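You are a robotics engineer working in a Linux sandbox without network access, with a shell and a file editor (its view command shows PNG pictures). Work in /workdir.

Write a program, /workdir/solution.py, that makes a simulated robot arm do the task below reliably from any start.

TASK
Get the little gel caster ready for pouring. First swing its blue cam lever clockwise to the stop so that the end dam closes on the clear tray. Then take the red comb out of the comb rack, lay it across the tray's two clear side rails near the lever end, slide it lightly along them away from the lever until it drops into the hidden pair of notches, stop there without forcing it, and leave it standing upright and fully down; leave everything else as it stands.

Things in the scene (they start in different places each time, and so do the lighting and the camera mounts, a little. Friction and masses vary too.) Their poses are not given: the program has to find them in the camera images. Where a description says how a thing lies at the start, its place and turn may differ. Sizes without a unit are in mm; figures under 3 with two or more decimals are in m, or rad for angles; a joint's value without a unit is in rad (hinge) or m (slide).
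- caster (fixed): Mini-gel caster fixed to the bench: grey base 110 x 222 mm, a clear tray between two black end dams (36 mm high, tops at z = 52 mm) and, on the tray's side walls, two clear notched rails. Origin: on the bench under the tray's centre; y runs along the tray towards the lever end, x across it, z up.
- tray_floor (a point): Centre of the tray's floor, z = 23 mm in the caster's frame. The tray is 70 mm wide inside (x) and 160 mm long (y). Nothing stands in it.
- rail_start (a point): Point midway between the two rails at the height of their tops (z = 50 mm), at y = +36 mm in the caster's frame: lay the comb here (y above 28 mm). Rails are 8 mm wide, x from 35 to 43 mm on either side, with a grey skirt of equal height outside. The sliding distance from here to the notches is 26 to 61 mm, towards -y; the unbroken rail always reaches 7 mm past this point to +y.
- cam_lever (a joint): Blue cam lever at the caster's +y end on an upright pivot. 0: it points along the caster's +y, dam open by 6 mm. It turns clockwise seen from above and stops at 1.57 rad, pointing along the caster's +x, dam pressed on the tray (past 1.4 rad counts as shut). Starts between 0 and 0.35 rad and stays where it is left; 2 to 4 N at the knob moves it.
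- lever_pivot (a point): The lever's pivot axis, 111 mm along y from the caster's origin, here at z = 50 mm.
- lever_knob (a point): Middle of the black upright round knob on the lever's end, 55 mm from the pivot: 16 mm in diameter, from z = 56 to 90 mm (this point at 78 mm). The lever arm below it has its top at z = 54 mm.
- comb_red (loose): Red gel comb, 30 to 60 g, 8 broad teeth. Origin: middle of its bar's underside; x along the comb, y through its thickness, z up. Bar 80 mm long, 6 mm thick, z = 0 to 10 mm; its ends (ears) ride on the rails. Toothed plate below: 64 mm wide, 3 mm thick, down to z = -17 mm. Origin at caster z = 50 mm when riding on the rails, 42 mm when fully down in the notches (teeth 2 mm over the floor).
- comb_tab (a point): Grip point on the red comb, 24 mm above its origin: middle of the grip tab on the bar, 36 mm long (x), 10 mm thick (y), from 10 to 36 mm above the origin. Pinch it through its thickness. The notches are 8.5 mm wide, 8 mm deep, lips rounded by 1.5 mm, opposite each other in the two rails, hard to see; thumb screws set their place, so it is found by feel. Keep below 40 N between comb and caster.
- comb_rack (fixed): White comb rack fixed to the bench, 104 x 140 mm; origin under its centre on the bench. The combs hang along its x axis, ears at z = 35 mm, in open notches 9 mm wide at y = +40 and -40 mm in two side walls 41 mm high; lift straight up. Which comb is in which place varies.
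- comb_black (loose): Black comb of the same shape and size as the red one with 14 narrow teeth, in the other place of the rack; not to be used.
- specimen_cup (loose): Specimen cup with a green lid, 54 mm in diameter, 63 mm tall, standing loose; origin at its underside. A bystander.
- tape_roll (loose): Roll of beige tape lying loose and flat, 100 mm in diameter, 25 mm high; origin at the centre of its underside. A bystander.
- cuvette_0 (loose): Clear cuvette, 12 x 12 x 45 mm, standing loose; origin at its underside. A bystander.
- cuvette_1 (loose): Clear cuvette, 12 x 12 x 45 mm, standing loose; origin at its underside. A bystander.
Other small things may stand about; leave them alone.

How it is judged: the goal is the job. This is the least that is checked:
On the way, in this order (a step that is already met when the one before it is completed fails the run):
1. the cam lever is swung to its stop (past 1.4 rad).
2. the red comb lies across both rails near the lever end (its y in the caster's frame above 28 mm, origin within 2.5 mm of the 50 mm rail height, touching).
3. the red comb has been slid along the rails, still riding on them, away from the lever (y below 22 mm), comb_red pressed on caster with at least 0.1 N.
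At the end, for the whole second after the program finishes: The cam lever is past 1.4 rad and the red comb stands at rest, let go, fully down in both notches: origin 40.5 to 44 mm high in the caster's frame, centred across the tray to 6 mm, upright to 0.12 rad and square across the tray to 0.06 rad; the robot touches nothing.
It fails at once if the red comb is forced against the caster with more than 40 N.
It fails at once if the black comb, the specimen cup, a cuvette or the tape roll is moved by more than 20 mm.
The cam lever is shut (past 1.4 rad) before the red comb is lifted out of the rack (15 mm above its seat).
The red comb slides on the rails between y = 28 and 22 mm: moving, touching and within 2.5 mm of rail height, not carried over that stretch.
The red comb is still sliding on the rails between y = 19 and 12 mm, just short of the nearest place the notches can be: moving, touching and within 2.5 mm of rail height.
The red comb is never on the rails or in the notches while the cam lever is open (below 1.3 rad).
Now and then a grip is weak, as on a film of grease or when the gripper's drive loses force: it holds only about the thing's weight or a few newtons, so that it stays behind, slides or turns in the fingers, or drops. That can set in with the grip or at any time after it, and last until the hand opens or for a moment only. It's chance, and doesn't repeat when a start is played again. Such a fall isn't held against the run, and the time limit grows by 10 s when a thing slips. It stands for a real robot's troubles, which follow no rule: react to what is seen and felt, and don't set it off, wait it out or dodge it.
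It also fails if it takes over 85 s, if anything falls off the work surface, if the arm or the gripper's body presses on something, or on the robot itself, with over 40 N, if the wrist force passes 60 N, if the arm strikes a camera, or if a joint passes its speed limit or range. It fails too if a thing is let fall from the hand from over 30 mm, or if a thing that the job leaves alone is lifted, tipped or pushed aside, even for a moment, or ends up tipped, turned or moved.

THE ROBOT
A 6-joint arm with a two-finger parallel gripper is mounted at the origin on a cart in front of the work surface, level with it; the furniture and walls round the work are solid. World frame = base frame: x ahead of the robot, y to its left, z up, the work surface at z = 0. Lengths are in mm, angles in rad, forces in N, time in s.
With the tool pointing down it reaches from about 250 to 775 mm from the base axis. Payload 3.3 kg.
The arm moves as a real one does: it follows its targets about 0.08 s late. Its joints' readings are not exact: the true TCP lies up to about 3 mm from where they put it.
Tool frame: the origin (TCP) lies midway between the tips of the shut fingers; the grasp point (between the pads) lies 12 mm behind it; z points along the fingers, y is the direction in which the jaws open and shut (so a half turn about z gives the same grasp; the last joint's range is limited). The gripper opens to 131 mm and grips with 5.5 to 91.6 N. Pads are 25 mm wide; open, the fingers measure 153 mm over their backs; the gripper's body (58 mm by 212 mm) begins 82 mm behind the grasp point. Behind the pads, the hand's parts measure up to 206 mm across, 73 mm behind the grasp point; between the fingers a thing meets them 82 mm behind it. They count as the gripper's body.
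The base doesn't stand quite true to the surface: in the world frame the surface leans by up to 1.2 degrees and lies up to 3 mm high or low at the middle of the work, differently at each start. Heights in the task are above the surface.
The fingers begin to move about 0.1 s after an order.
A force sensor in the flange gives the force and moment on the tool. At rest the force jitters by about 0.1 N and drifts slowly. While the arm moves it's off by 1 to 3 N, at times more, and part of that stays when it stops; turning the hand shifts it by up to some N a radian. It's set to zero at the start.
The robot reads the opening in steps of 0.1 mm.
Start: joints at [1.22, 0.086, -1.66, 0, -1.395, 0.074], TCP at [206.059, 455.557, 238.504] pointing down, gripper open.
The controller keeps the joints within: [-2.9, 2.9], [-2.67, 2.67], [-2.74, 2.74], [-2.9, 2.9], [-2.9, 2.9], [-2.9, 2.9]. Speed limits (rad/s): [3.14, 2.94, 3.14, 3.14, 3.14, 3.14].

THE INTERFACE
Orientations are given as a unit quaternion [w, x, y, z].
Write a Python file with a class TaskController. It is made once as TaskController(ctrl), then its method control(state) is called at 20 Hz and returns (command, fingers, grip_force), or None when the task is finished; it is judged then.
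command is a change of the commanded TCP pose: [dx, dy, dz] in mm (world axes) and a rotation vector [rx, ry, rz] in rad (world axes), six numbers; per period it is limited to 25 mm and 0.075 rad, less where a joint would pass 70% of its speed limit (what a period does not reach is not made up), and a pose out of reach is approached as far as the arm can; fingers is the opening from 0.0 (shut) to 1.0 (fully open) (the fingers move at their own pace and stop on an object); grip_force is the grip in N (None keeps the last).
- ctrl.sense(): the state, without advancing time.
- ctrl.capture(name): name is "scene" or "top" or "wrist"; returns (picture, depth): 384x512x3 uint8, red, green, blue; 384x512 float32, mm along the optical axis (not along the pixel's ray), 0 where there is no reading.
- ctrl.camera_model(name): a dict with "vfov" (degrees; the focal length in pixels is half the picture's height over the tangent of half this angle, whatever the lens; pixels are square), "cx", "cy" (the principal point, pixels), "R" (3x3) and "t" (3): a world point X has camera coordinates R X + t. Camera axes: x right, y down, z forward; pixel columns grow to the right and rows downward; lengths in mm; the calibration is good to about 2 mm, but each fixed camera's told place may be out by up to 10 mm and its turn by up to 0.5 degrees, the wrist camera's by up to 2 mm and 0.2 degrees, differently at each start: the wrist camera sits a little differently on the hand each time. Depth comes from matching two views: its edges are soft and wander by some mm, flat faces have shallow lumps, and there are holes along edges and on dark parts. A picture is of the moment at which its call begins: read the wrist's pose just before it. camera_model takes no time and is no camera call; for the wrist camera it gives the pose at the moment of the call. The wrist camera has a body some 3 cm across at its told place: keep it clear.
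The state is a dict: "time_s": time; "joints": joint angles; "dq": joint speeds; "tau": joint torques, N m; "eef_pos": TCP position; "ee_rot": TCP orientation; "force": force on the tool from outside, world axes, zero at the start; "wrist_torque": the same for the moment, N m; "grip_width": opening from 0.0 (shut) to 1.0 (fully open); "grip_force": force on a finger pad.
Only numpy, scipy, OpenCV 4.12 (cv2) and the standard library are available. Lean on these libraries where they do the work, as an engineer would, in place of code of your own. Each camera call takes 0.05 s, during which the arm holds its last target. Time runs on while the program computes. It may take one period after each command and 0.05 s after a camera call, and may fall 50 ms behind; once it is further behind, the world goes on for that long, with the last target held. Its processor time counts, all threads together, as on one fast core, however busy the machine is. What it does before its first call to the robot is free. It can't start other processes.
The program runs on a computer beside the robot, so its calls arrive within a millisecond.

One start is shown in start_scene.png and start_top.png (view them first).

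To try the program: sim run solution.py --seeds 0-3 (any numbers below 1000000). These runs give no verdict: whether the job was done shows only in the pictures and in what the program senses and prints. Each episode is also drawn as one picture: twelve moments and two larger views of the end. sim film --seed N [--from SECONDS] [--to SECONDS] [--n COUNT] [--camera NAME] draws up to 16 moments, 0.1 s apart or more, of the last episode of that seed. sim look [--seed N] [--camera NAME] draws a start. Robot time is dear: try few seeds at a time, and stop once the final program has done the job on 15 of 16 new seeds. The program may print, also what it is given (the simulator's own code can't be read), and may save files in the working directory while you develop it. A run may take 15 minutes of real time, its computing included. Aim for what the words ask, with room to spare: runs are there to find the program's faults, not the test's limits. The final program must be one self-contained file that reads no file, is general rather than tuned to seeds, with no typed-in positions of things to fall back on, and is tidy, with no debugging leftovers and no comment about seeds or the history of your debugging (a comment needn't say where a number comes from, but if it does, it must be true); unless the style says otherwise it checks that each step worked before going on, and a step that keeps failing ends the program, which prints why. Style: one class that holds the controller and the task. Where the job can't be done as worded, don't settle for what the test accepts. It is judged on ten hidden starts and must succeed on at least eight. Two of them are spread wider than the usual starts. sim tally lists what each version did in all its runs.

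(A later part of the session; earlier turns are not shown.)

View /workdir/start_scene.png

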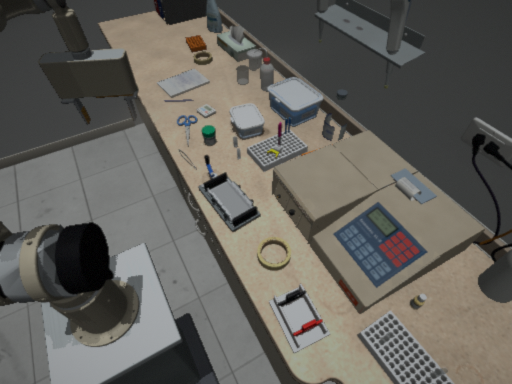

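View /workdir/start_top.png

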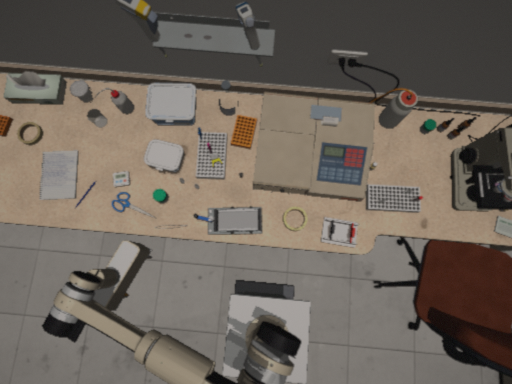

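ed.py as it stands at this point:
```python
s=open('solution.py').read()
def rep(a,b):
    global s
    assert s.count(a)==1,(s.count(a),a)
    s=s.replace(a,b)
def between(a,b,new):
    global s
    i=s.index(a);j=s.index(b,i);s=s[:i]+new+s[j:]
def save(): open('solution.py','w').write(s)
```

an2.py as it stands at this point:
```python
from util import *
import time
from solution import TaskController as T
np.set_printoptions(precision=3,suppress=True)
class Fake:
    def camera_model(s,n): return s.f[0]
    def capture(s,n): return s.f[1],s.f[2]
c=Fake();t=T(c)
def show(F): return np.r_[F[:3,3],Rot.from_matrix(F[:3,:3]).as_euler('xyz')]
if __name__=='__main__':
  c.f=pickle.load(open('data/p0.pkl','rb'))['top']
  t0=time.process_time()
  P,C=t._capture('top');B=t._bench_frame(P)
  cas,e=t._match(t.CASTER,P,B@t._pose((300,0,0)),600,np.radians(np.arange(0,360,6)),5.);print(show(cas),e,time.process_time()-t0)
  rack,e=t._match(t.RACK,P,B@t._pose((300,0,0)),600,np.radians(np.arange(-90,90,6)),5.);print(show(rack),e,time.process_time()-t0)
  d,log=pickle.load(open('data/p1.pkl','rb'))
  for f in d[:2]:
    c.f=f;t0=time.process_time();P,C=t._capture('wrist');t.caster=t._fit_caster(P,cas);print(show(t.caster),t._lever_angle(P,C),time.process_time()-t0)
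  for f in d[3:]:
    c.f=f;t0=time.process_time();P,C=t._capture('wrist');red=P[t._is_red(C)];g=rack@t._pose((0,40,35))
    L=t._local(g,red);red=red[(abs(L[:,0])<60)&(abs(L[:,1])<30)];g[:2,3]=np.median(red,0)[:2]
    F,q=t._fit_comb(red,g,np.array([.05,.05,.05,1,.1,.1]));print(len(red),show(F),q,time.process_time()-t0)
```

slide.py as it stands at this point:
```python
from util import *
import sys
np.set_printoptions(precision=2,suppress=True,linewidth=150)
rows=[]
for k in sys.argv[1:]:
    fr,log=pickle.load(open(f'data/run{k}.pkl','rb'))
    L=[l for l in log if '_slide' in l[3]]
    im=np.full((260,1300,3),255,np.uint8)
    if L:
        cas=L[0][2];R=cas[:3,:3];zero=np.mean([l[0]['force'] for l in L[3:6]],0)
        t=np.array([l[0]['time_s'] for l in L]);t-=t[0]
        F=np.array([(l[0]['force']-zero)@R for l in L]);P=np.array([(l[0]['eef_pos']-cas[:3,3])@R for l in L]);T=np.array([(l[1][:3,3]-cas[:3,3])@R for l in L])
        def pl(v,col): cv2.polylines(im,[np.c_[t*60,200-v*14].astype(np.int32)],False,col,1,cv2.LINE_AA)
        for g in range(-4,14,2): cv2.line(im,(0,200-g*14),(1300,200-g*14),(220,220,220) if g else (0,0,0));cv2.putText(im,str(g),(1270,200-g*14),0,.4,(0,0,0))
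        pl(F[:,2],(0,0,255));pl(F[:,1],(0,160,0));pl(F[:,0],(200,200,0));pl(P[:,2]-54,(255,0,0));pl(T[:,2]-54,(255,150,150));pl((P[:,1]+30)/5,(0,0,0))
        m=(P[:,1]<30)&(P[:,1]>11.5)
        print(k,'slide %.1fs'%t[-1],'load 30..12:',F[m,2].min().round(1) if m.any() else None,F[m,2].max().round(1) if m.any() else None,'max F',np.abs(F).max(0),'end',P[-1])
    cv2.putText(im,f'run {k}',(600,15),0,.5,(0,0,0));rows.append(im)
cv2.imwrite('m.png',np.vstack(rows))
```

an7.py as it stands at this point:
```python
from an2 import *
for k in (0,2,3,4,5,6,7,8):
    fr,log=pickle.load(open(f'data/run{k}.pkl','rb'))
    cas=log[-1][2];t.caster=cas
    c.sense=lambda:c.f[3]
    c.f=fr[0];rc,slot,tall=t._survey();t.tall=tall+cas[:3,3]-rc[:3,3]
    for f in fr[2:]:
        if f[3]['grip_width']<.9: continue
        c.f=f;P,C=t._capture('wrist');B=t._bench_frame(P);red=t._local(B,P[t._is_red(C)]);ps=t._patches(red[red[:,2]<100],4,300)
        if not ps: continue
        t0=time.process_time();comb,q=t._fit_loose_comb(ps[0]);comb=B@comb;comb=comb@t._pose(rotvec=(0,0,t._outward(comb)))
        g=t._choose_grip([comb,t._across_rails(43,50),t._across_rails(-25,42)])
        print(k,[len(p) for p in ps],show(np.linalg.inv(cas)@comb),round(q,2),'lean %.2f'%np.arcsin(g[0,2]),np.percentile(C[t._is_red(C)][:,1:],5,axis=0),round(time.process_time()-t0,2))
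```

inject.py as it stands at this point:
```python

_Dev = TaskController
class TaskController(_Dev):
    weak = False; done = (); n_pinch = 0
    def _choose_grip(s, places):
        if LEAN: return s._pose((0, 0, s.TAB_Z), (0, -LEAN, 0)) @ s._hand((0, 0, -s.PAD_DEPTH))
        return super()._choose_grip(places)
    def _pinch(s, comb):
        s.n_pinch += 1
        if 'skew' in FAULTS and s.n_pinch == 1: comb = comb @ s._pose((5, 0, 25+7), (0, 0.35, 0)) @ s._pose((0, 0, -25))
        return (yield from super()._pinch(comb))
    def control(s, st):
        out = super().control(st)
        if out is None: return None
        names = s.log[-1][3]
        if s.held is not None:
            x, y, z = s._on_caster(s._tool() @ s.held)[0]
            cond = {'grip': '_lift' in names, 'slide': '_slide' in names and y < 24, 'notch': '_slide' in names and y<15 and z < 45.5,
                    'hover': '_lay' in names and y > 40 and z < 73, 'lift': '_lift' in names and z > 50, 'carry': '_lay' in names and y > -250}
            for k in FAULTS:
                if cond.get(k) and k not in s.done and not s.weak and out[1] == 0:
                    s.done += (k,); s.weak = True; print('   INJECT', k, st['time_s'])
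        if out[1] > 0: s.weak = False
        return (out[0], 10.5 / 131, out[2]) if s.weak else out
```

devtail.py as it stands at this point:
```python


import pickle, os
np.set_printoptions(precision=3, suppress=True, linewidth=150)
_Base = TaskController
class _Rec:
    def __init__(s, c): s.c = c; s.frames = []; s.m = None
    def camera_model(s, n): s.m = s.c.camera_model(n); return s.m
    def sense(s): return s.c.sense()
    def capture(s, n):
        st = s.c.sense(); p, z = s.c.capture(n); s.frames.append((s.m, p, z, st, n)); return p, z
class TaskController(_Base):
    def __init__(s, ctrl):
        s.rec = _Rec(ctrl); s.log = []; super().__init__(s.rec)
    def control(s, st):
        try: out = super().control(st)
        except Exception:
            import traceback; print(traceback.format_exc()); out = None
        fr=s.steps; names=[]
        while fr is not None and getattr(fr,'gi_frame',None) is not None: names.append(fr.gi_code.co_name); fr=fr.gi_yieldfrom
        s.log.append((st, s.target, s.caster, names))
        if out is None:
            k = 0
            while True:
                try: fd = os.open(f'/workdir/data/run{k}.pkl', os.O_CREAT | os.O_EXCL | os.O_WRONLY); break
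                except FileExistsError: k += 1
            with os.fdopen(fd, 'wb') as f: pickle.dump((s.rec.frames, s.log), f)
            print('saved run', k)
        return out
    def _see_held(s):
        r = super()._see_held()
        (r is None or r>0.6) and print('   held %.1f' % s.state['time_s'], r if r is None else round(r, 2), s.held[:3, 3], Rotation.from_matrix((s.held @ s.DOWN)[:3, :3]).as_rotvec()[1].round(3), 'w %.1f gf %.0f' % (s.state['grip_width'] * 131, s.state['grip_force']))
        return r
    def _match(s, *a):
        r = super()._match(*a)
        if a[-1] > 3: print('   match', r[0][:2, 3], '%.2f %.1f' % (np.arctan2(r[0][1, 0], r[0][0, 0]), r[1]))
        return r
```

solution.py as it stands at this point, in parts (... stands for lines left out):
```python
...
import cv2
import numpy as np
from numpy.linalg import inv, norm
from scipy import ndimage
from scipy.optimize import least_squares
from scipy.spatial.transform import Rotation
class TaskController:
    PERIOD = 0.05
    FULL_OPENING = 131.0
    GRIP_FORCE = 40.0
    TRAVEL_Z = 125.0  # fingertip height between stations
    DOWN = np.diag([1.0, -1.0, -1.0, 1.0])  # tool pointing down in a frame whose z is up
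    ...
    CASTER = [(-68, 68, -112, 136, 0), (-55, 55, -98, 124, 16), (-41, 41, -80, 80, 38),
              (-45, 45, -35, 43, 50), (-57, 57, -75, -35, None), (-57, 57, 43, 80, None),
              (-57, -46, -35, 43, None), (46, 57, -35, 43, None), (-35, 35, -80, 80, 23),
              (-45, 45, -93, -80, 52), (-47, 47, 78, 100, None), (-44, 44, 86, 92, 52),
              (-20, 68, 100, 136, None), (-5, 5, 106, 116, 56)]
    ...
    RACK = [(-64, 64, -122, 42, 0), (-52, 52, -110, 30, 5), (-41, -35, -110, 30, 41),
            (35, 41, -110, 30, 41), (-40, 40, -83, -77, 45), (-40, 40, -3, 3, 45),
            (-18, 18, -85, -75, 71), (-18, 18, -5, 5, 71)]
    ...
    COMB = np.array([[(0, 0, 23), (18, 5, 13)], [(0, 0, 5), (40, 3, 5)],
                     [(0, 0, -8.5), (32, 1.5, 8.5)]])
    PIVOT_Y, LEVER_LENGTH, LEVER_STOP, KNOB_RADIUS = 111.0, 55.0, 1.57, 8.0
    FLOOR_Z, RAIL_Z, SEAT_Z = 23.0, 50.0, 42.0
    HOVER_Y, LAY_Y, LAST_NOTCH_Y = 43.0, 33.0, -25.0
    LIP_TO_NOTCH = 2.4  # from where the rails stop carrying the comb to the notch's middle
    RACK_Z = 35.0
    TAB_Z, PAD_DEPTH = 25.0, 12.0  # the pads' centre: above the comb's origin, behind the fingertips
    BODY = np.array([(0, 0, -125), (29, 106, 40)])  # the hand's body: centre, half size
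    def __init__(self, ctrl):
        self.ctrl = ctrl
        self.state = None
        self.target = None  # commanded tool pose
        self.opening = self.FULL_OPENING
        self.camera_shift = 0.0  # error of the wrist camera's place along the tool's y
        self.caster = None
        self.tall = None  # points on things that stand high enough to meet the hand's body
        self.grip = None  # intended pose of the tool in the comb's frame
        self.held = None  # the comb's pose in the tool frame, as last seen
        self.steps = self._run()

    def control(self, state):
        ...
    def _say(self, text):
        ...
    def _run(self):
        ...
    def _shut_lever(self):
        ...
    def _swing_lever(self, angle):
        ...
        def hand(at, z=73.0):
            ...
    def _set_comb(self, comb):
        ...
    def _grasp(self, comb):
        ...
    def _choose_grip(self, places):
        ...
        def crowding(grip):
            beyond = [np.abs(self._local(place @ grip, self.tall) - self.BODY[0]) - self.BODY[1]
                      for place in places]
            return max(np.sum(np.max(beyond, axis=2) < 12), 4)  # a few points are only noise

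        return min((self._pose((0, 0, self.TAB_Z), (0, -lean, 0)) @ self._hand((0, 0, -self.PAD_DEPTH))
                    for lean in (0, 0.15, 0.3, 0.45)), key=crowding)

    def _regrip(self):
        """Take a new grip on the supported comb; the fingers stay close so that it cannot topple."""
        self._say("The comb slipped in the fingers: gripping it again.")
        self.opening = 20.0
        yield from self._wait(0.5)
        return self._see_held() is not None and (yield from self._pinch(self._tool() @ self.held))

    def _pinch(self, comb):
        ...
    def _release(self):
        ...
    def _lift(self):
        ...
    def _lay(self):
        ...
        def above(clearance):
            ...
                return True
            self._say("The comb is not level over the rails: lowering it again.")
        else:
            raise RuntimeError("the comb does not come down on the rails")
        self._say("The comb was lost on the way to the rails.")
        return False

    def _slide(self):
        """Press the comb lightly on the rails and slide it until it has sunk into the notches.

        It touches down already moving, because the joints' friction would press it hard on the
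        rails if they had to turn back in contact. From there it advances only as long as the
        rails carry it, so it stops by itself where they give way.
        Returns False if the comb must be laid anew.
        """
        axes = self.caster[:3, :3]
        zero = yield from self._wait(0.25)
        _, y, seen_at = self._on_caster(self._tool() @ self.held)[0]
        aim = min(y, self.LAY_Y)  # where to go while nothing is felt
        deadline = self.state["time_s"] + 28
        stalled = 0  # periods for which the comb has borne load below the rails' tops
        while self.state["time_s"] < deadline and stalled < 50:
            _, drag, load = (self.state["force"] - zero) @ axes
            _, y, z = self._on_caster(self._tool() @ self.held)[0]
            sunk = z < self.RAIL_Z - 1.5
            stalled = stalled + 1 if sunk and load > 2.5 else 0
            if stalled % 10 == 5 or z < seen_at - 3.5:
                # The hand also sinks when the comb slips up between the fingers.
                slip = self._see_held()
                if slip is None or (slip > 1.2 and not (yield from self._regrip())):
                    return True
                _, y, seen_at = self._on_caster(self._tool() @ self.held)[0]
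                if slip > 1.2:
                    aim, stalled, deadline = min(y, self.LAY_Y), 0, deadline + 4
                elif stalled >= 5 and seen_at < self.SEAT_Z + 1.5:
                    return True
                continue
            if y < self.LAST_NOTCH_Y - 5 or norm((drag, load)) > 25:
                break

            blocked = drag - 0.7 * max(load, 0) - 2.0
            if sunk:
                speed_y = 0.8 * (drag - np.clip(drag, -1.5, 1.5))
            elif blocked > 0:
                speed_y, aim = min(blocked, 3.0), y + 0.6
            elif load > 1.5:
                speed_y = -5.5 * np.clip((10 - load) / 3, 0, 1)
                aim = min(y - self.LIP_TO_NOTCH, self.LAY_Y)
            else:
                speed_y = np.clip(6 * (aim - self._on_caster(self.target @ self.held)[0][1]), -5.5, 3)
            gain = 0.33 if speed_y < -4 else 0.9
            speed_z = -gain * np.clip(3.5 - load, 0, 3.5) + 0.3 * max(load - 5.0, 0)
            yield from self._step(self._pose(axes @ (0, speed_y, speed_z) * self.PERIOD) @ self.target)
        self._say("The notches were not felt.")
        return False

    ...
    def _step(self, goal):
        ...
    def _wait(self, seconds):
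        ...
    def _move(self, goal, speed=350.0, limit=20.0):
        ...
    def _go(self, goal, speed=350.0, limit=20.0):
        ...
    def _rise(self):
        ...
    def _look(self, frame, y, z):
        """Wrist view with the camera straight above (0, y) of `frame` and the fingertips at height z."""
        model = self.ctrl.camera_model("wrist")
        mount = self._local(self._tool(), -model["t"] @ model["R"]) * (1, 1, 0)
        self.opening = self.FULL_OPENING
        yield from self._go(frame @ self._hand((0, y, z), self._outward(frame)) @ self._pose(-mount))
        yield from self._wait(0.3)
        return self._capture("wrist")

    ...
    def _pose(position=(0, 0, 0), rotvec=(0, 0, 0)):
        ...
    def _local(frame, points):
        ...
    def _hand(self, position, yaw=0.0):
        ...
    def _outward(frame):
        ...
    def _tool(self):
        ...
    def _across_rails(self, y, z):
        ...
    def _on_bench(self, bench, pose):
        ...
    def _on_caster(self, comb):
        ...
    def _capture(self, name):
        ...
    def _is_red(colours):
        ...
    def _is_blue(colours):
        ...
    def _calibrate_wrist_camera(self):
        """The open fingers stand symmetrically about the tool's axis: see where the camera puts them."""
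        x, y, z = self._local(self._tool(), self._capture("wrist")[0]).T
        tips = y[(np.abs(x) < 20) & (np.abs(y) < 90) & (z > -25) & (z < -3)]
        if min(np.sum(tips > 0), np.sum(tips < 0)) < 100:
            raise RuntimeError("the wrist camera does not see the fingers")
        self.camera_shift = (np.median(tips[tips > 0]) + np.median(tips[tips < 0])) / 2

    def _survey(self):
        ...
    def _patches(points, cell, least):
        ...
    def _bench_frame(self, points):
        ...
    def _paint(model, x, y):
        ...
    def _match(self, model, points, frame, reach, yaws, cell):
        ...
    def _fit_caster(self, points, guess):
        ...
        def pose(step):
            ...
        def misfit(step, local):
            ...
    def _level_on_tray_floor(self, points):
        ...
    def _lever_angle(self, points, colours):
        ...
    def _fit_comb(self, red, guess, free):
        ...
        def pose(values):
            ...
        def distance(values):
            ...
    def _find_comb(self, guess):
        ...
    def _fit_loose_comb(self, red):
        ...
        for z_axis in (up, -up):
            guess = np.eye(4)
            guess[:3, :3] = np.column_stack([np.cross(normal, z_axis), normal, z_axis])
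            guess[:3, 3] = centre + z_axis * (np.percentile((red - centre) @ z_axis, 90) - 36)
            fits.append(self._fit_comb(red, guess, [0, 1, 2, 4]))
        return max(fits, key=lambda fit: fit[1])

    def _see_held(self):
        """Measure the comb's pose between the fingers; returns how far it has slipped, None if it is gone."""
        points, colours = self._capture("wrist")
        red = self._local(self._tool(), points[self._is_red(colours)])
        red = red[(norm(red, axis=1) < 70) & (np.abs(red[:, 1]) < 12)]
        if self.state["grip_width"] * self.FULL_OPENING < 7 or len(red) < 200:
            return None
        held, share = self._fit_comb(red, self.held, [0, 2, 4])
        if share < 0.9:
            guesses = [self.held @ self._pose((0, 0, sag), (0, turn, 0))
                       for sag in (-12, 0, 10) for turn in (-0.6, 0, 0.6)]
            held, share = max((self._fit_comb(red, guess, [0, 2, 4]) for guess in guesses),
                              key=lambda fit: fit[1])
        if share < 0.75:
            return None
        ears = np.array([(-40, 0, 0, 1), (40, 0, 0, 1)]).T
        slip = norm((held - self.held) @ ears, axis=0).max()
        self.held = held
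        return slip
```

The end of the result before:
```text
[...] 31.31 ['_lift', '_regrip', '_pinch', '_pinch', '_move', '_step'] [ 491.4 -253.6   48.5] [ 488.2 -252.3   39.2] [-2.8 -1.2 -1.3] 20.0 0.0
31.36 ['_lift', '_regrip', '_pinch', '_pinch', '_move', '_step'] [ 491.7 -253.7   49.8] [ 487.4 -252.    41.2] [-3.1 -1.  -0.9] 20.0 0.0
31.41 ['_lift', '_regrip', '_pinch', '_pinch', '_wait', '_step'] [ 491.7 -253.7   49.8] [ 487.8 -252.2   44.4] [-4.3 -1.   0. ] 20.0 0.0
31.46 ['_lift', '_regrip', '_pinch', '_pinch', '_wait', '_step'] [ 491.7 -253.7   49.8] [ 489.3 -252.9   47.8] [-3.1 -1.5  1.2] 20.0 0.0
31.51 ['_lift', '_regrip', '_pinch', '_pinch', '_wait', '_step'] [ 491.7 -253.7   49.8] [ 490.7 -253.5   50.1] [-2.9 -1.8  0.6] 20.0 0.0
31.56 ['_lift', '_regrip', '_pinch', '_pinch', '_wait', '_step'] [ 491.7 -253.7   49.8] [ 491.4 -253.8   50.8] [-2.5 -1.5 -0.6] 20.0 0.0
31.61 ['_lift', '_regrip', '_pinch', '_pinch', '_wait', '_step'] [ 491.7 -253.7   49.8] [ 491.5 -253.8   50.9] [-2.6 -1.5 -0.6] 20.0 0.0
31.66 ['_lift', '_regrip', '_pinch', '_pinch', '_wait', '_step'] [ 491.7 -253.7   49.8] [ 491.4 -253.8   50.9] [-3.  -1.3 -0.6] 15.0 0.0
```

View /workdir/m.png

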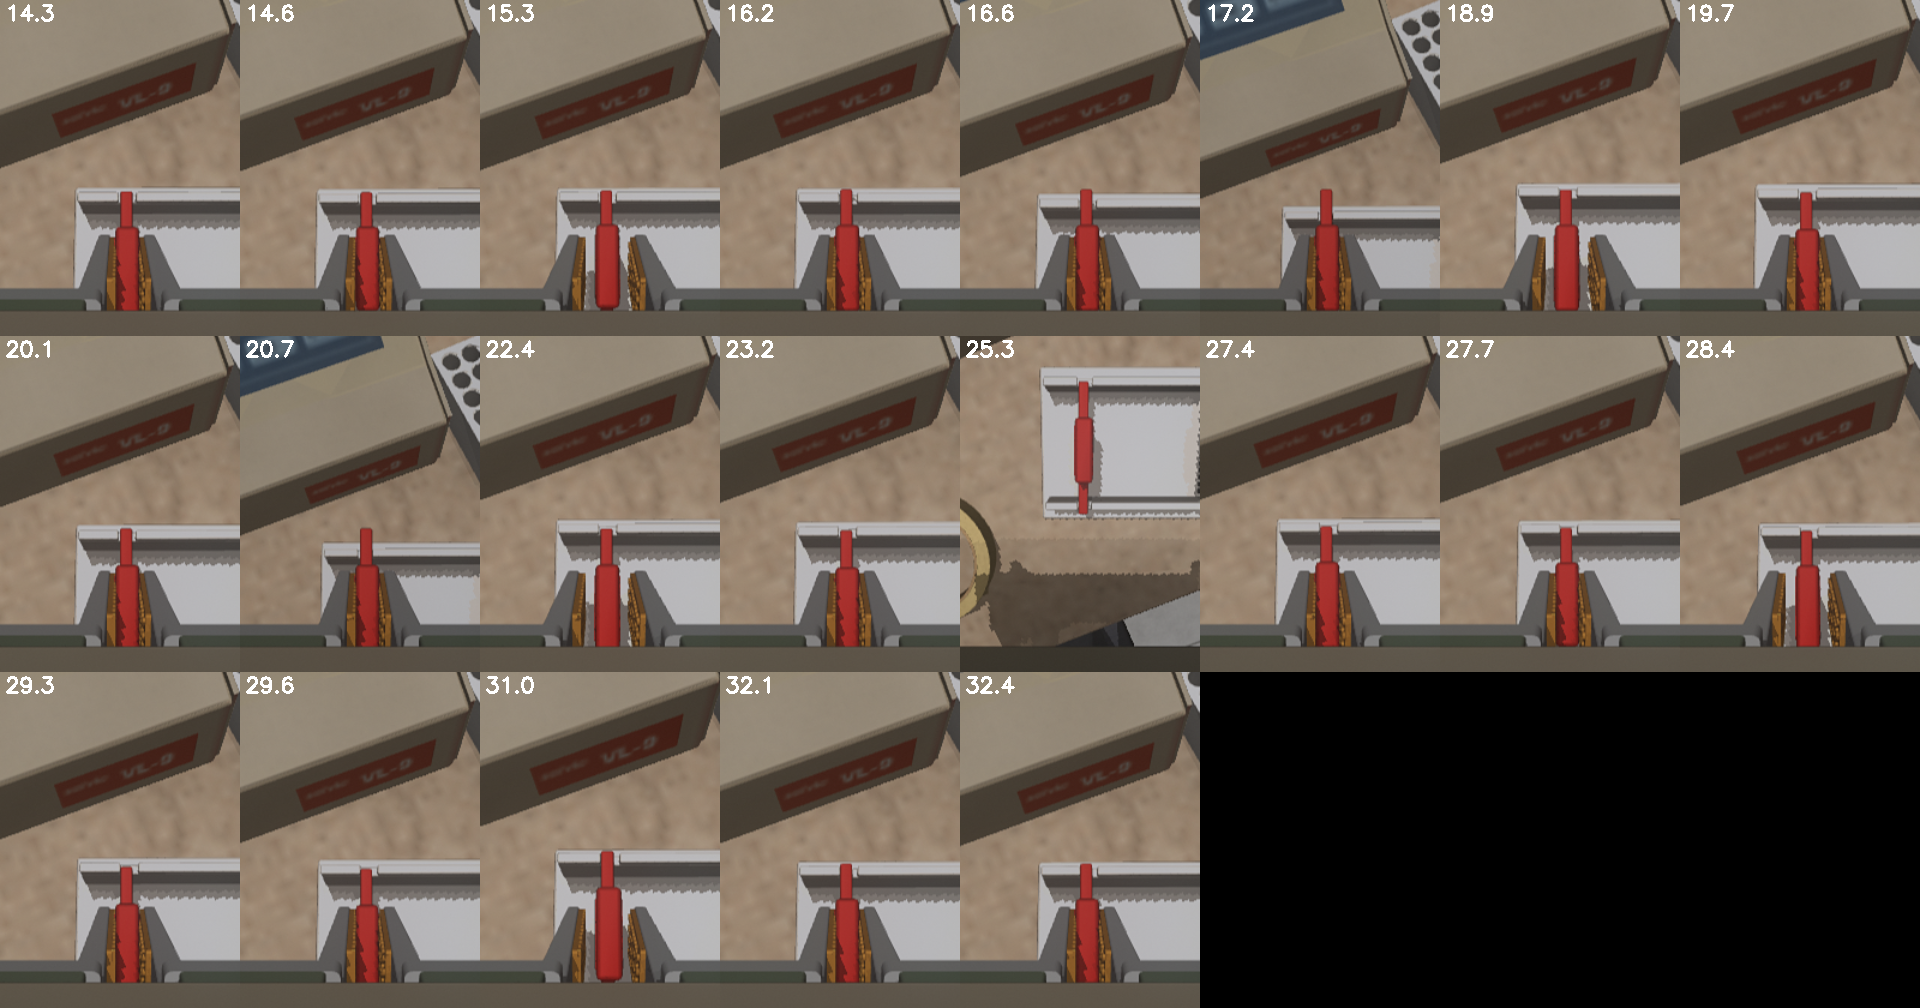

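```bash
cd /workdir; python3 - <<'E'
from ed import *
i=s.index("    def _see_held")
import ed
ed.s=s[:i]+'''    def _see_held(self):
        """Measure the comb's pose between the fingers; returns how far it has slipped, None if it is gone."""
        points, colours = self._capture("wrist")
        red = self._local(self._tool(), points[self._is_red(colours)])
        red = red[(norm(red, axis=1) < 70) & (np.abs(red[:, 1]) < 12)]
        if self.state["grip_width"] * self.FULL_OPENING < 7 or len(red) < 200:
            return None
        middle = np.median(red[:, 1])
        stripe = red[np.abs(red[:, 1] - middle) < 1.3]
        last = self.held.copy()
        last[1, 3] = middle
        held, share = self._fit_outline(stripe, last)
        if share < 0.9:
            guesses = [last @ self._pose((0, 0, sag), (0, turn, 0))
                       for sag in (0, -12) for turn in (-0.5, 0, 0.5)]
            held, share = max((self._fit_outline(stripe, guess) for guess in guesses), key=lambda fit: fit[1])
        if share < 0.75:
            return None
        self.held = held
        ears = np.array([(-40, 0, 0, 1), (40, 0, 0, 1)]).T
        return norm((held - last) @ ears, axis=0).max()

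    def _fit_outline(self, stripe, guess):
        """Shift and turn the comb in its own plane until its upper outline fits a stripe of red points.

        The end of the ear on the camera's side must also lie on the outermost red ray.
        Works in the tool frame; returns the pose and the share of the points on the outline.
        """
        eye = self._camera_mount()
        starts, edges = self.OUTLINE[:-1], np.diff(self.OUTLINE, axis=0)

        def bearing(points):
            return np.arctan2(points[:, 0] - eye[0], points[:, 2] - eye[2]).max()

        def pose(step):
            return guess @ self._pose((step[0], 0, step[1]), (0, step[2] / 30, 0))

        def misfit(step):
            comb = pose(step)
            offsets = self._local(comb, stripe[::2])[:, None, ::2] - starts
            along = np.clip((offsets * edges).sum(2) / (edges * edges).sum(1), 0, 1)
            distance = norm(offsets - along[..., None] * edges, axis=2).min(1)
            corners = self.OUTLINE @ comb[:3, [0, 2]].T + comb[:3, 3]
            return np.r_[distance, 10 * norm(eye) * (bearing(corners) - bearing(stripe))]

        fit = least_squares(misfit, np.zeros(3), loss="soft_l1", xtol=1e-3, max_nfev=30)
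        return pose(fit.x), np.mean(fit.fun[:-1] < 2)
'''
rep("\n    PIVOT_Y,",'''    # The comb's upper outline, (x, z) from ear to ear.
    OUTLINE = np.array([(-40, 0), (-40, 10), (-18, 10), (-18, 36), (18, 36), (18, 10), (40, 10), (40, 0)])

    PIVOT_Y,''')
rep('''        model = self.ctrl.camera_model("wrist")
        mount = self._local(self._tool(), -model["t"] @ model["R"]) * (1, 1, 0)
''','''        mount = self.camera_mount * (1, 1, 0)
''')
rep("        eye = self._camera_mount()\n","        eye = self.camera_mount\n")
rep("        self.camera_shift = 0.0 ","        self.camera_mount = None  # the wrist camera's place in the tool frame\n        self.camera_shift = 0.0 ")
rep('''        x, y, z = self._local(self._tool(), self._capture("wrist")[0]).T
''','''        x, y, z = self._local(self._tool(), self._capture("wrist")[0]).T
        model = self.ctrl.camera_model("wrist")
        self.camera_mount = self._local(self._tool(), -model["t"] @ model["R"])
''')
save()
E
cat > an9.py <<'E'
from an2 import *
import sys
np.set_printoptions(precision=2,suppress=True,linewidth=190)
class T2(T):
    def _fit_outline(s,*a):
        r=super()._fit_outline(*a);s.sh.append(round(float(r[1]),2));return r
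t=T2(c);c.sense=lambda:c.f[3]
for k in (5,9,10,11):
    fr,log=pickle.load(open(f'data/run{k}.pkl','rb'));print('run',k)
    t.camera_shift=0;c.f=fr[1];t.state=c.f[3];t._calibrate_wrist_camera()
    t.held=np.linalg.inv(t._pose((0,0,25),(0,-.45 if k==9 else 0,0))@t._hand((0,0,-12)))
    for f in fr:
        if f[3]['grip_width']>.2: continue
        c.f=f;t.sh=[];t0=time.process_time();r=t._see_held();W=np.linalg.inv(log[-1][2])@t._tool()@t.held
        print('%.1f'%f[3]['time_s'],r and round(r,2),t.held[:3,3],Rot.from_matrix((t.held@t.DOWN)[:3,:3]).as_rotvec()[1].round(3),'w%.0f'%(f[3]['grip_width']*131),'cas',W[:3,3],t.sh,'%.2fs'%(time.process_time()-t0))
for k in range(12):
    fr,log=pickle.load(open(f'data/run{k}.pkl','rb'));g=np.array([l[0]['grip_force'] for l in log if 9<l[0]['grip_width']*131<10.3]);print(k,len(g),(g<35).sum(),end='; ')
E
OMP_NUM_THREADS=1 python3 an9.py
```

```text
run 5
15.2 1.46 [-0.21 -0.29 12.02] -0.012 w10 cas [  96.47 -545.66   37.67] [0.99] 0.03s
15.5 0.22 [-0.3  -0.29 12.05] -0.007 w10 cas [  95.45 -545.17   42.12] [1.0] 0.02s
16.1 0.16 [-0.27 -0.29 12.11] -0.005 w10 cas [  97.29 -545.98   85.23] [0.98] 0.03s
19.2 0.43 [-0.43 -0.27 11.98] -0.012 w10 cas [ -0.22  43.21 112.15] [0.99] 0.03s
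19.9 0.42 [-0.41 -0.28 12.19] -0.006 w10 cas [-1.44 43.78 69.67] [0.98] 0.03s
19.9 0.09 [-0.38 -0.28 12.11] -0.007 w10 cas [-1.42 43.83 69.72] [0.99] 0.02s
21.0 0.11 [-0.34 -0.28 12.04] -0.007 w10 cas [-0.11 44.67 51.51] [1.0] 0.02s
32.1 0.33 [-0.4  -0.29 11.96] -0.013 w10 cas [ 0.33 -9.43 47.88] [0.99] 0.03s
33.1 0.25 [-0.26 -0.29 12.04] -0.01 w10 cas [ 0.05 -9.5  44.18] [0.98] 0.03s
33.9 0.09 [-0.27 -0.3  11.97] -0.009 w10 cas [ 0.03 -9.41 42.54] [0.99] 0.02s
run 9
14.3 1.9 [-12.21  -0.12   9.38] -0.461 w10 cas [ -11.04 -329.77   36.9 ] [0.97] 0.03s
14.6 5.69 [-13.37  -0.07  14.9 ] -0.46 w10 cas [ -10.36 -329.96   36.84] [0.97] 0.04s
15.3 1.49 [-12.88  -0.03  16.17] -0.464 w20 cas [ -10.45 -330.02   36.79] [0.98] 0.03s
16.2 6.82 [-11.14  -0.13  10.02] -0.453 w10 cas [  -9.64 -330.06   37.39] [0.97] 0.04s
16.6 0.11 [-11.14  -0.12   9.93] -0.454 w10 cas [  -8.55 -330.81   44.28] [0.97] 0.03s
17.2 0.14 [-11.11  -0.12  10.  ] -0.456 w10 cas [ -10.4  -330.11   84.4 ] [0.96] 0.03s
18.9 0.73 [-11.71  -0.58   9.89] -0.463 w20 cas [ -12.62 -327.99   36.88] [0.98] 0.03s
19.7 1.46 [-12.77  -0.13   9.11] -0.452 w10 cas [ -13.12 -328.47   37.1 ] [0.96] 0.03s
20.1 0.3 [-12.8   -0.13   9.29] -0.449 w10 cas [ -11.82 -329.33   42.14] [0.96] 0.03s
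20.7 0.07 [-12.78  -0.14   9.3 ] -0.447 w10 cas [ -10.85 -330.14   84.66] [0.97] 0.03s
22.4 0.58 [-12.88  -0.14   9.61] -0.453 w20 cas [ -13.5  -328.07   36.74] [0.97] 0.03s
23.2 0.93 [-13.32  -0.14   8.93] -0.448 w10 cas [ -12.93 -328.52   37.43] [0.96] 0.03s
27.4 1.91 [-11.63  -0.14   9.49] -0.46 w10 cas [ -12.75 -327.89   36.85] [0.97] 0.03s
27.7 5.57 [-13.27  -0.06  14.74] -0.459 w10 cas [ -12.58 -327.89   36.84] [0.96] 0.03s
28.4 2.13 [-15.2   -0.01  14.89] -0.468 w20 cas [ -12.78 -327.54   36.77] [0.97] 0.03s
29.3 6.53 [-13.95  -0.11   8.99] -0.455 w10 cas [ -12.87 -327.56   36.97] [0.96] 0.04s
29.6 5.87 [-16.3   -0.04  14.15] -0.45 w10 cas [ -12.94 -327.57   36.79] [0.97] 0.04s
31.0 19.33 [-4.34  0.13 -0.85] -0.453 w20 cas [ -10.43 -329.27   36.96] [0.99] 0.04s
32.1 14.71 [-12.44  -0.11  10.82] -0.466 w10 cas [  -9.86 -329.4    37.21] [0.97] 0.03s
32.4 0.27 [-12.55  -0.12  10.87] -0.462 w10 cas [ -11.37 -328.31   43.84] [0.97] 0.03s
33.1 0.17 [-12.5   -0.12  10.93] -0.459 w10 cas [ -13.52 -327.33   82.71] [0.98] 0.03s
35.2 0.08 [-12.51  -0.1   10.93] -0.461 w10 cas [ -4.45  41.88 110.17] [0.97] 0.02s
35.9 0.17 [-12.51  -0.11  10.87] -0.458 w10 cas [-3.03 43.81 71.36] [0.97] 0.03s
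35.9 0.28 [-12.51  -0.11  10.81] -0.464 w10 cas [-2.98 43.86 71.44] [0.96] 0.03s
36.9 0.22 [-12.54  -0.1   10.88] -0.46 w10 cas [-2.99 43.23 50.59] [0.95] 0.03s
42.4 3.66 [-11.34  -0.16   7.94] -0.472 w10 cas [-3.03 21.25 50.22] [0.98] 0.04s
42.9 0.39 [-11.26  -0.63   7.66] -0.475 w20 cas [-3.13 21.65 50.24] [0.98] 0.03s
43.8 3.0 [-13.32  -0.13   9.01] -0.459 w10 cas [-3.27 21.07 50.25] [0.96] 0.03s
49.7 0.19 [-13.38  -0.13   9.06] -0.456 w10 cas [-3.14  8.3  46.55] [0.97] 0.03s
50.3 4.09 [-15.32  -0.05  12.51] -0.453 w20 cas [-3.51  8.18 42.27] [0.97] 0.03s
51.1 4.51 [-12.22  -0.15   9.46] -0.457 w10 cas [-3.53  7.74 42.37] [0.97] 0.03s
52.9 3.65 [-10.97  -0.16   6.09] -0.456 w10 cas [-3.34  8.53 42.44] [0.96] 0.03s
53.4 0.28 [-10.97  -0.15   5.99] -0.451 w20 cas [-3.44  8.52 42.28] [0.97] 0.03s
54.3 3.15 [-13.2   -0.12   8.07] -0.454 w10 cas [-2.77  8.75 43.47] [0.97] 0.03s
55.5 0.17 [-13.15  -0.12   8.07] -0.457 w10 cas [-0.86  8.65 42.22] [0.97] 0.03s
run 10
14.4 21.71 [ 2.31 -0.34 20.89] 0.34 w10 cas [  39.65 -312.79   37.88] [0.99] 0.03s
14.9 0.39 [ 2.65 -0.34 20.9 ] 0.342 w10 cas [  37.94 -313.03   43.66] [0.99] 0.02s
15.5 0.15 [ 2.56 -0.33 20.88] 0.34 w10 cas [  40.14 -312.5    84.91] [0.98] 0.02s
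17.4 0.17 [ 2.63 -0.32 20.9 ] 0.343 w10 cas [ -1.23  41.17 113.21] [0.98] 0.02s
18.1 5.41 [ 4.53 -0.31 24.37] 0.38 w10 cas [-0.35 43.32 66.71] [0.99] 0.03s
18.2 16.09 [10.35 -0.27 38.19] 0.352 w10 cas [ 0.42 43.26 51.75] [0.99] 0.03s
19.3 14.84 [ 4.93 -0.33 25.38] 0.376 w10 cas [ 0.27 43.23 51.94] [0.99] 0.03s
31.8 3.87 [ 5.83  0.16 29.14] 0.376 w10 cas [  0.35 -18.    44.25] [0.99] 0.03s
32.4 1.07 [ 6.12  0.28 28.17] 0.377 w20 cas [  0.45 -18.04  44.  ] [1.0] 0.02s
33.6 30.33 [ 1.59 -0.31 13.31] 0.004 w10 cas [  1.92 -17.98  43.33] [0.99] 0.03s
35.1 0.41 [ 1.37 -0.31 13.23] -0.002 w10 cas [  3.22 -17.94  42.6 ] [1.0] 0.02s
run 11
15.6 1.61 [-1.27 -0.16 12.38] -0.009 w10 cas [  19.84 -449.48   35.36] [1.0] 0.02s
16.0 0.21 [-1.36 -0.15 12.35] -0.005 w10 cas [  18.54 -449.08   39.92] [0.99] 0.02s
16.6 48.07 [-1.62 -0.38 60.16] -0.012 w10 cas [  22.05 -449.4    35.16] [0.98] 0.04s
17.9 26.02 [ 2.57  2.32 35.24] -0.031 w20 cas [  22.7  -451.25   35.15] [0.98] 0.03s
21.9 24.26 [-1.09 -0.15 12.25] -0.006 w10 cas [  22.18 -449.02   35.41] [1.0] 0.03s
22.3 0.22 [-1.22 -0.17 12.24] -0.01 w10 cas [  20.84 -448.6    39.95] [1.0] 0.02s
22.9 0.13 [-1.21 -0.2  12.21] -0.012 w10 cas [  23.73 -449.02   82.59] [0.98] 0.02s
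25.6 0.06 [-1.25 -0.15 12.19] -0.012 w10 cas [ -0.82  42.24 111.34] [0.99] 0.02s
26.3 0.44 [-1.09 -0.14 12.32] -0.005 w10 cas [-1.58 43.02 70.57] [0.99] 0.02s
26.3 0.2 [-1.11 -0.15 12.19] -0.006 w10 cas [-1.57 43.07 70.7 ] [0.99] 0.02s
27.4 0.09 [-1.12 -0.15 12.23] -0.008 w10 cas [-0.13 43.39 52.27] [1.0] 0.02s
34.8 0.13 [-1.07 -0.16 12.27] -0.01 w10 cas [ 0.18 10.24 48.35] [0.99] 0.02s
35.6 0.32 [-0.91 -0.22 12.26] -0.003 w10 cas [-0.06 10.05 44.81] [0.99] 0.02s
36.6 0.22 [-1.01 -0.14 12.27] -0.008 w10 cas [-0.11 10.01 42.74] [0.99] 0.02s
0 409 0; 1 0 0; 2 312 0; 3 346 0; 4 334 0; 5 374 0; 6 341 0; 7 305 0; 8 364 0; 9 500 75; 10 113 0; 11 313 0;
```

```bash
cd /workdir; python3 - <<'E'
from ed import *
between("    def _regrip","    def _slide",'''    def _pinch(self, comb, settle=0.15):
        self.held = inv(self.grip)
        if not (yield from self._move(comb @ self.grip, speed=70, limit=10)):
            self._say("The fingers met something beside the tab.")
            return False
        yield from self._wait(settle)
        self.opening = 0.0
        yield from self._wait(0.6)
        return self._see_held() is not None

    def _grip_fails(self, slip):
        return slip > 1.2 or self.state["grip_force"] < 0.8 * self.GRIP_FORCE

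    def _regrip(self):
        """Take a new grip on the supported comb; the fingers stay close so that it cannot topple."""
        self._say("The grip is failing: taking a new one.")
        self.opening = 22.0
        yield from self._wait(0.5)
        return self._see_held() is not None and (yield from self._pinch(self._tool() @ self.held, settle=0.4))

    def _release(self):
        self.opening = 30.0
        yield from self._wait(0.45)
        yield from self._rise()

    def _lift(self):
        """Lift the comb straight up, first by a little; if the grip fails, set it back and grip again."""
        for _ in range(4):
            seat = self._tool() @ self.held
            for height in (0.0, 5.0, 45.0):
                yield from self._go(self._pose((0, 0, height)) @ seat @ inv(self.held), speed=130)
                yield from self._wait(0.15)
                slip = self._see_held()
                if slip is None:
                    self._say("The comb was lost while lifting it.")
                    return False
                if self._grip_fails(slip):
                    break
            else:
                return True
            if not ((yield from self._lower(seat)) and (yield from self._regrip())):
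                return False
        return False

    def _lower(self, place):
        """Bring the comb to just above `place`, ever more slowly, allowing for what it slips on the way."""
        for clearance, speed in ((22.0, 150), (7.0, 50), (1.2, 18)):
            if self._local(place, (self._tool() @ self.held)[:3, 3])[2] > clearance + 1.5:
                goal = place @ self._pose((0, 0, clearance)) @ inv(self.held)
                clear = yield from self._move(goal, speed, limit=7)
                yield from self._wait(0.15)
                if self._see_held() is None:
                    self._say("The comb was lost while lowering it.")
                    return False
                if not clear:
                    break
        return True

    def _lay(self):
        """Carry the comb to the lever end and lower it to just above the rails."""
        yield from self._rise()
        for _ in range(3):
            yield from self._go(self._across_rails(self.HOVER_Y, self.RAIL_Z + 60) @ inv(self.held))
            yield from self._wait(0.1)
            if self._see_held() is None:
                self._say("The comb was lost on the way to the rails.")
                return False
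            self._level_on_tray_floor(self._capture("wrist")[0])
            if not (yield from self._lower(self._across_rails(self.HOVER_Y, self.RAIL_Z))):
                return False
            (x, _, z), tilt, _ = self._on_caster(self._tool() @ self.held)
            if abs(x) < 3 and z < self.RAIL_Z + 3 and tilt < 0.05:
                return True
            self._say("The comb is not level over the rails: lowering it again.")
        raise RuntimeError("the comb does not come down on the rails")

''')
rep("for height in (0.0, 5.0, 45.0)","for height in (5.0, 45.0)")
between("        deadline = self.state","            if y < self.LAST_NOTCH_Y - 5",'''        deadline = self.state["time_s"] + 26
        stalled = 0  # periods for which the comb has borne load below the rails' tops
        regrips = 0
        while self.state["time_s"] < deadline + 4 * regrips and stalled < 50 and regrips < 6:
            _, drag, load = (self.state["force"] - zero) @ axes
            _, y, z = self._on_caster(self._tool() @ self.held)[0]
            sunk = z < self.RAIL_Z - 1.5
            stalled = stalled + 1 if sunk and load > 2.5 else 0
            if stalled % 10 == 5 or z < seen_at - 3.5 or self._grip_fails(0):
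                # The hand also sinks when the comb slips up between the fingers.
                slip = self._see_held()
                if slip is None:
                    return True
                if self._grip_fails(slip):
                    if not (yield from self._regrip()):
                        return True
                    aim = min(self._on_caster(self._tool() @ self.held)[0][1], self.LAY_Y)
                    stalled, regrips = 0, regrips + 1
                seen_at = self._on_caster(self._tool() @ self.held)[0][2]
                if stalled >= 5 and seen_at < self.SEAT_Z + 1.5:
                    return True
                continue
''')
rep("            blocked = drag","            sent_x, sent_y, _ = self._on_caster(self.target @ self.held)[0]\n            speed_x = np.clip(2 * (np.clip(sent_x, -0.7, 0.7) - sent_x), -1.5, 1.5)\n            blocked = drag")
rep("np.clip(6 * (aim - self._on_caster(self.target @ self.held)[0][1]), -5.5, 3)","np.clip(6 * (aim - sent_y), -5.5, 3)")
rep("axes @ (0, speed_y, speed_z)","axes @ (speed_x, speed_y, speed_z)")
rep("        Returns False if the comb must be laid anew.\n","        Returns False if the comb must be laid anew; otherwise the next look decides.\n")
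save()
E
sed -i 's/def _pinch(s, comb):/def _pinch(s, comb, **k):/; s/super()._pinch(comb))/super()._pinch(comb, **k))/' inject.py
mk(){ (cat solution.py devtail.py; echo "LEAN=$2; FAULTS=$3"; cat inject.py) > $1; }
mk injA.py 0.45 "('slide',)"; mk injB.py 0 "('grip','hover','notch')"; cat solution.py devtail.py > dev.py
sed -i "s/    def _match(s, \*a):/    def _match0(s, *a):/" injA.py injB.py dev.py devtail.py
sim run injA.py --seeds 12; sim run injB.py --seeds 13; sim run dev.py --seeds 14-17; python3 slide.py 12 13 14 15 16 17
```

View /workdir/m.png

```text
seed 12: ran (46.93 s, 0.58 s of it while the program computed)
  peaks (forces smoothed over 0.04 s; joint_speed as a share of its limit): {'wrist_N': 53.97, 'joint_speed': 0.7}
  printed:
    [ 10.3 s] Lever shut at 1.59 rad.
       held 15.2 2.07 [-12.121  -0.045   8.96 ] -0.446 w 9.8 gf 40
       held 18.8 4.26 [-13.997  -0.183  12.179] -0.448 w 9.8 gf 40
       held 20.1 1.13 [-13.413  -0.185  12.36 ] -0.426 w 9.8 gf 40
    [ 20.1 s] The comb is not level over the rails: lowering it again.
       held 21.5 0.71 [-12.866  -0.184  12.657] -0.428 w 9.8 gf 40
       held 22.1 0.75 [-13.442  -0.032  12.315] -0.422 w 9.8 gf 40
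    [ 22.1 s] The comb is not level over the rails: lowering it again.
       held 23.4 0.61 [-12.862  -0.195  12.531] -0.428 w 9.8 gf 40
       INJECT slide 25.8333
       held 26.0 0.72 [-13.468  -0.203  12.59 ] -0.429 w 10.3 gf 0
    [ 26.0 s] The grip is failing: taking a new one.
       held 27.9 2.78 [-13.465  -0.187   9.712] -0.458 w 9.8 gf 40
    [ 39.5 s] The notches were not felt.
    [ 42.6 s] The fingers met something beside the tab.
    [ 45.5 s] Stopped: the red comb's pose is unclear.
    saved run 12
seed 12 drawn, picture: /workdir/pics/film_15_12.png
1 run
seed 13: ran (41.59 s, 0.54 s of it while the program computed)
  peaks (forces smoothed over 0.04 s; joint_speed as a share of its limit): {'wrist_N': 16.83, 'joint_speed': 0.34}
  printed:
    [ 10.7 s] Lever shut at 1.60 rad.
       held 15.9 1.27 [-1.251 -0.284 13.193] -0.0 w 9.8 gf 40
       INJECT grip 15.8917
       held 16.3 3.42 [-0.885  0.101 16.462] -0.004 w 10.4 gf 0
    [ 16.3 s] The grip is failing: taking a new one.
       held 16.8 2.16 [-1.668 -0.218 18.422] -0.005 w 22.0 gf 0
       held 18.1 0.77 [ 0.072 -0.291 13.681] -0.002 w 9.8 gf 40
       INJECT hover 22.7917
       held 23.4 18.36 [-2.59   0.575 31.68 ] -0.003 w 10.4 gf 0
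       held 23.7 1.29 [-3.016  0.69  32.567] -0.012 w 10.4 gf 0
    [ 23.7 s] The grip is failing: taking a new one.
       held 24.2 0.95 [-2.544  1.631 33.25 ] -0.008 w 22.0 gf 0
       held 25.7 0.6 [ 0.582 -0.273 12.997] -0.004 w 9.8 gf 40
       INJECT notch 33.2917
       held 33.4 2.93 [ 0.579 -0.232 15.858] 0.001 w 10.3 gf 0
    [ 33.4 s] The grip is failing: taking a new one.
    [ 35.5 s] The grip is failing: taking a new one.
    [ 40.2 s] Done: comb at x 0.2, y 9.4, z 41.9, tilt 0.015, skew 0.000.
    saved run 13
seed 13 drawn, picture: /workdir/pics/film_16_13.png
1 run
seed 14: ran (35.27 s, 0.67 s of it while the program computed)
  peaks (forces smoothed over 0.04 s; joint_speed as a share of its limit): {'wrist_N': 12.03, 'joint_speed': 0.32}
  printed:
    [ 10.2 s] Lever shut at 1.59 rad.
       held 14.5 1.04 [-0.933 -0.255 12.659] -0.003 w 9.8 gf 40
       held 18.0 0.75 [-2.292 -0.285 12.618] -0.008 w 9.8 gf 40
       held 18.7 0.77 [-1.526 -0.261 12.554] -0.007 w 9.8 gf 40
       held 19.4 1.11 [-2.623 -0.258 12.535] -0.011 w 9.8 gf 40
    [ 33.9 s] Done: comb at x 2.4, y -4.6, z 41.8, tilt 0.012, skew 0.007.
    saved run 14
seed 15: ran (41.15 s, 0.65 s of it while the program computed)
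  peaks (forces smoothed over 0.04 s; joint_speed as a share of its limit): {'wrist_N': 14.14, 'joint_speed': 0.34}
  printed:
    [ 10.2 s] Lever shut at 1.59 rad.
       held 15.2 1.2 [-0.971 -0.487 12.712] -0.01 w 9.9 gf 2
       held 15.7 4.0 [-0.264 -0.472 16.436] -0.005 w 9.9 gf 2
    [ 15.7 s] The grip is failing: taking a new one.
       held 16.2 1.86 [-1.244 -0.993 17.897] -0.008 w 22.0 gf 0
       held 17.4 1.16 [-0.466 -0.485 13.892] -0.004 w 9.8 gf 40
       held 22.1 0.63 [-1.512 -0.466 13.853] -0.008 w 9.8 gf 40
    [ 39.8 s] Done: comb at x 1.1, y -18.0, z 41.9, tilt 0.014, skew 0.006.
    saved run 17
seed 16: ran (39.24 s, 0.54 s of it while the program computed)
  peaks (forces smoothed over 0.04 s; joint_speed as a share of its limit): {'wrist_N': 11.52, 'joint_speed': 0.37}
  printed:
    [ 10.1 s] Lever shut at 1.59 rad.
       held 14.9 1.72 [-1.687 -0.137 12.665] -0.001 w 9.8 gf 40
    [ 37.9 s] Done: comb at x 1.1, y -23.3, z 41.9, tilt 0.001, skew 0.004.
    saved run 16
seed 17: ran (38.53 s, 0.48 s of it while the program computed)
  peaks (forces smoothed over 0.04 s; joint_speed as a share of its limit): {'wrist_N': 11.15, 'joint_speed': 0.33}
  printed:
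    [ 11.1 s] Lever shut at 1.57 rad.
       held 16.6 0.82 [-0.727 -0.428 12.786] -0.004 w 9.8 gf 40
       held 20.5 7.2 [ 0.47  -0.399 18.675] 0.028 w 9.8 gf 40
    [ 37.2 s] Done: comb at x 0.5, y -10.7, z 41.8, tilt 0.010, skew 0.000.
    saved run 15
seed 14 drawn, picture: /workdir/pics/film_20_14.png
seed 15 drawn, picture: /workdir/pics/film_20_15.png
seed 16 drawn, picture: /workdir/pics/film_20_16.png
seed 17 drawn, picture: /workdir/pics/film_20_17.png
4 run
12 slide 14.6s load 30..12: -0.5 4.4 max F [16.    6.76 19.26] end [ 10.35 -29.96  65.27]
13 slide 14.8s load 30..12: 1.5 5.3 max F [ 1.81  2.34 10.25] end [-0.04 10.35 54.79]
14 slide 11.8s load 30..12: 4.1 5.7 max F [1.12 2.44 5.86] end [ 2.67 -4.73 55.13]
15 slide 12.6s load 30..12: 4.7 5.6 max F [0.8  2.83 5.57] end [  0.5  -10.04  60.93]
16 slide 15.2s load 30..12: 3.6 6.0 max F [1.71 2.14 6.17] end [  1.91 -22.89  54.94]
17 slide 14.3s load 30..12: 4.1 5.8 max F [0.67 2.74 5.78] end [  1.4  -18.37  56.33]
```

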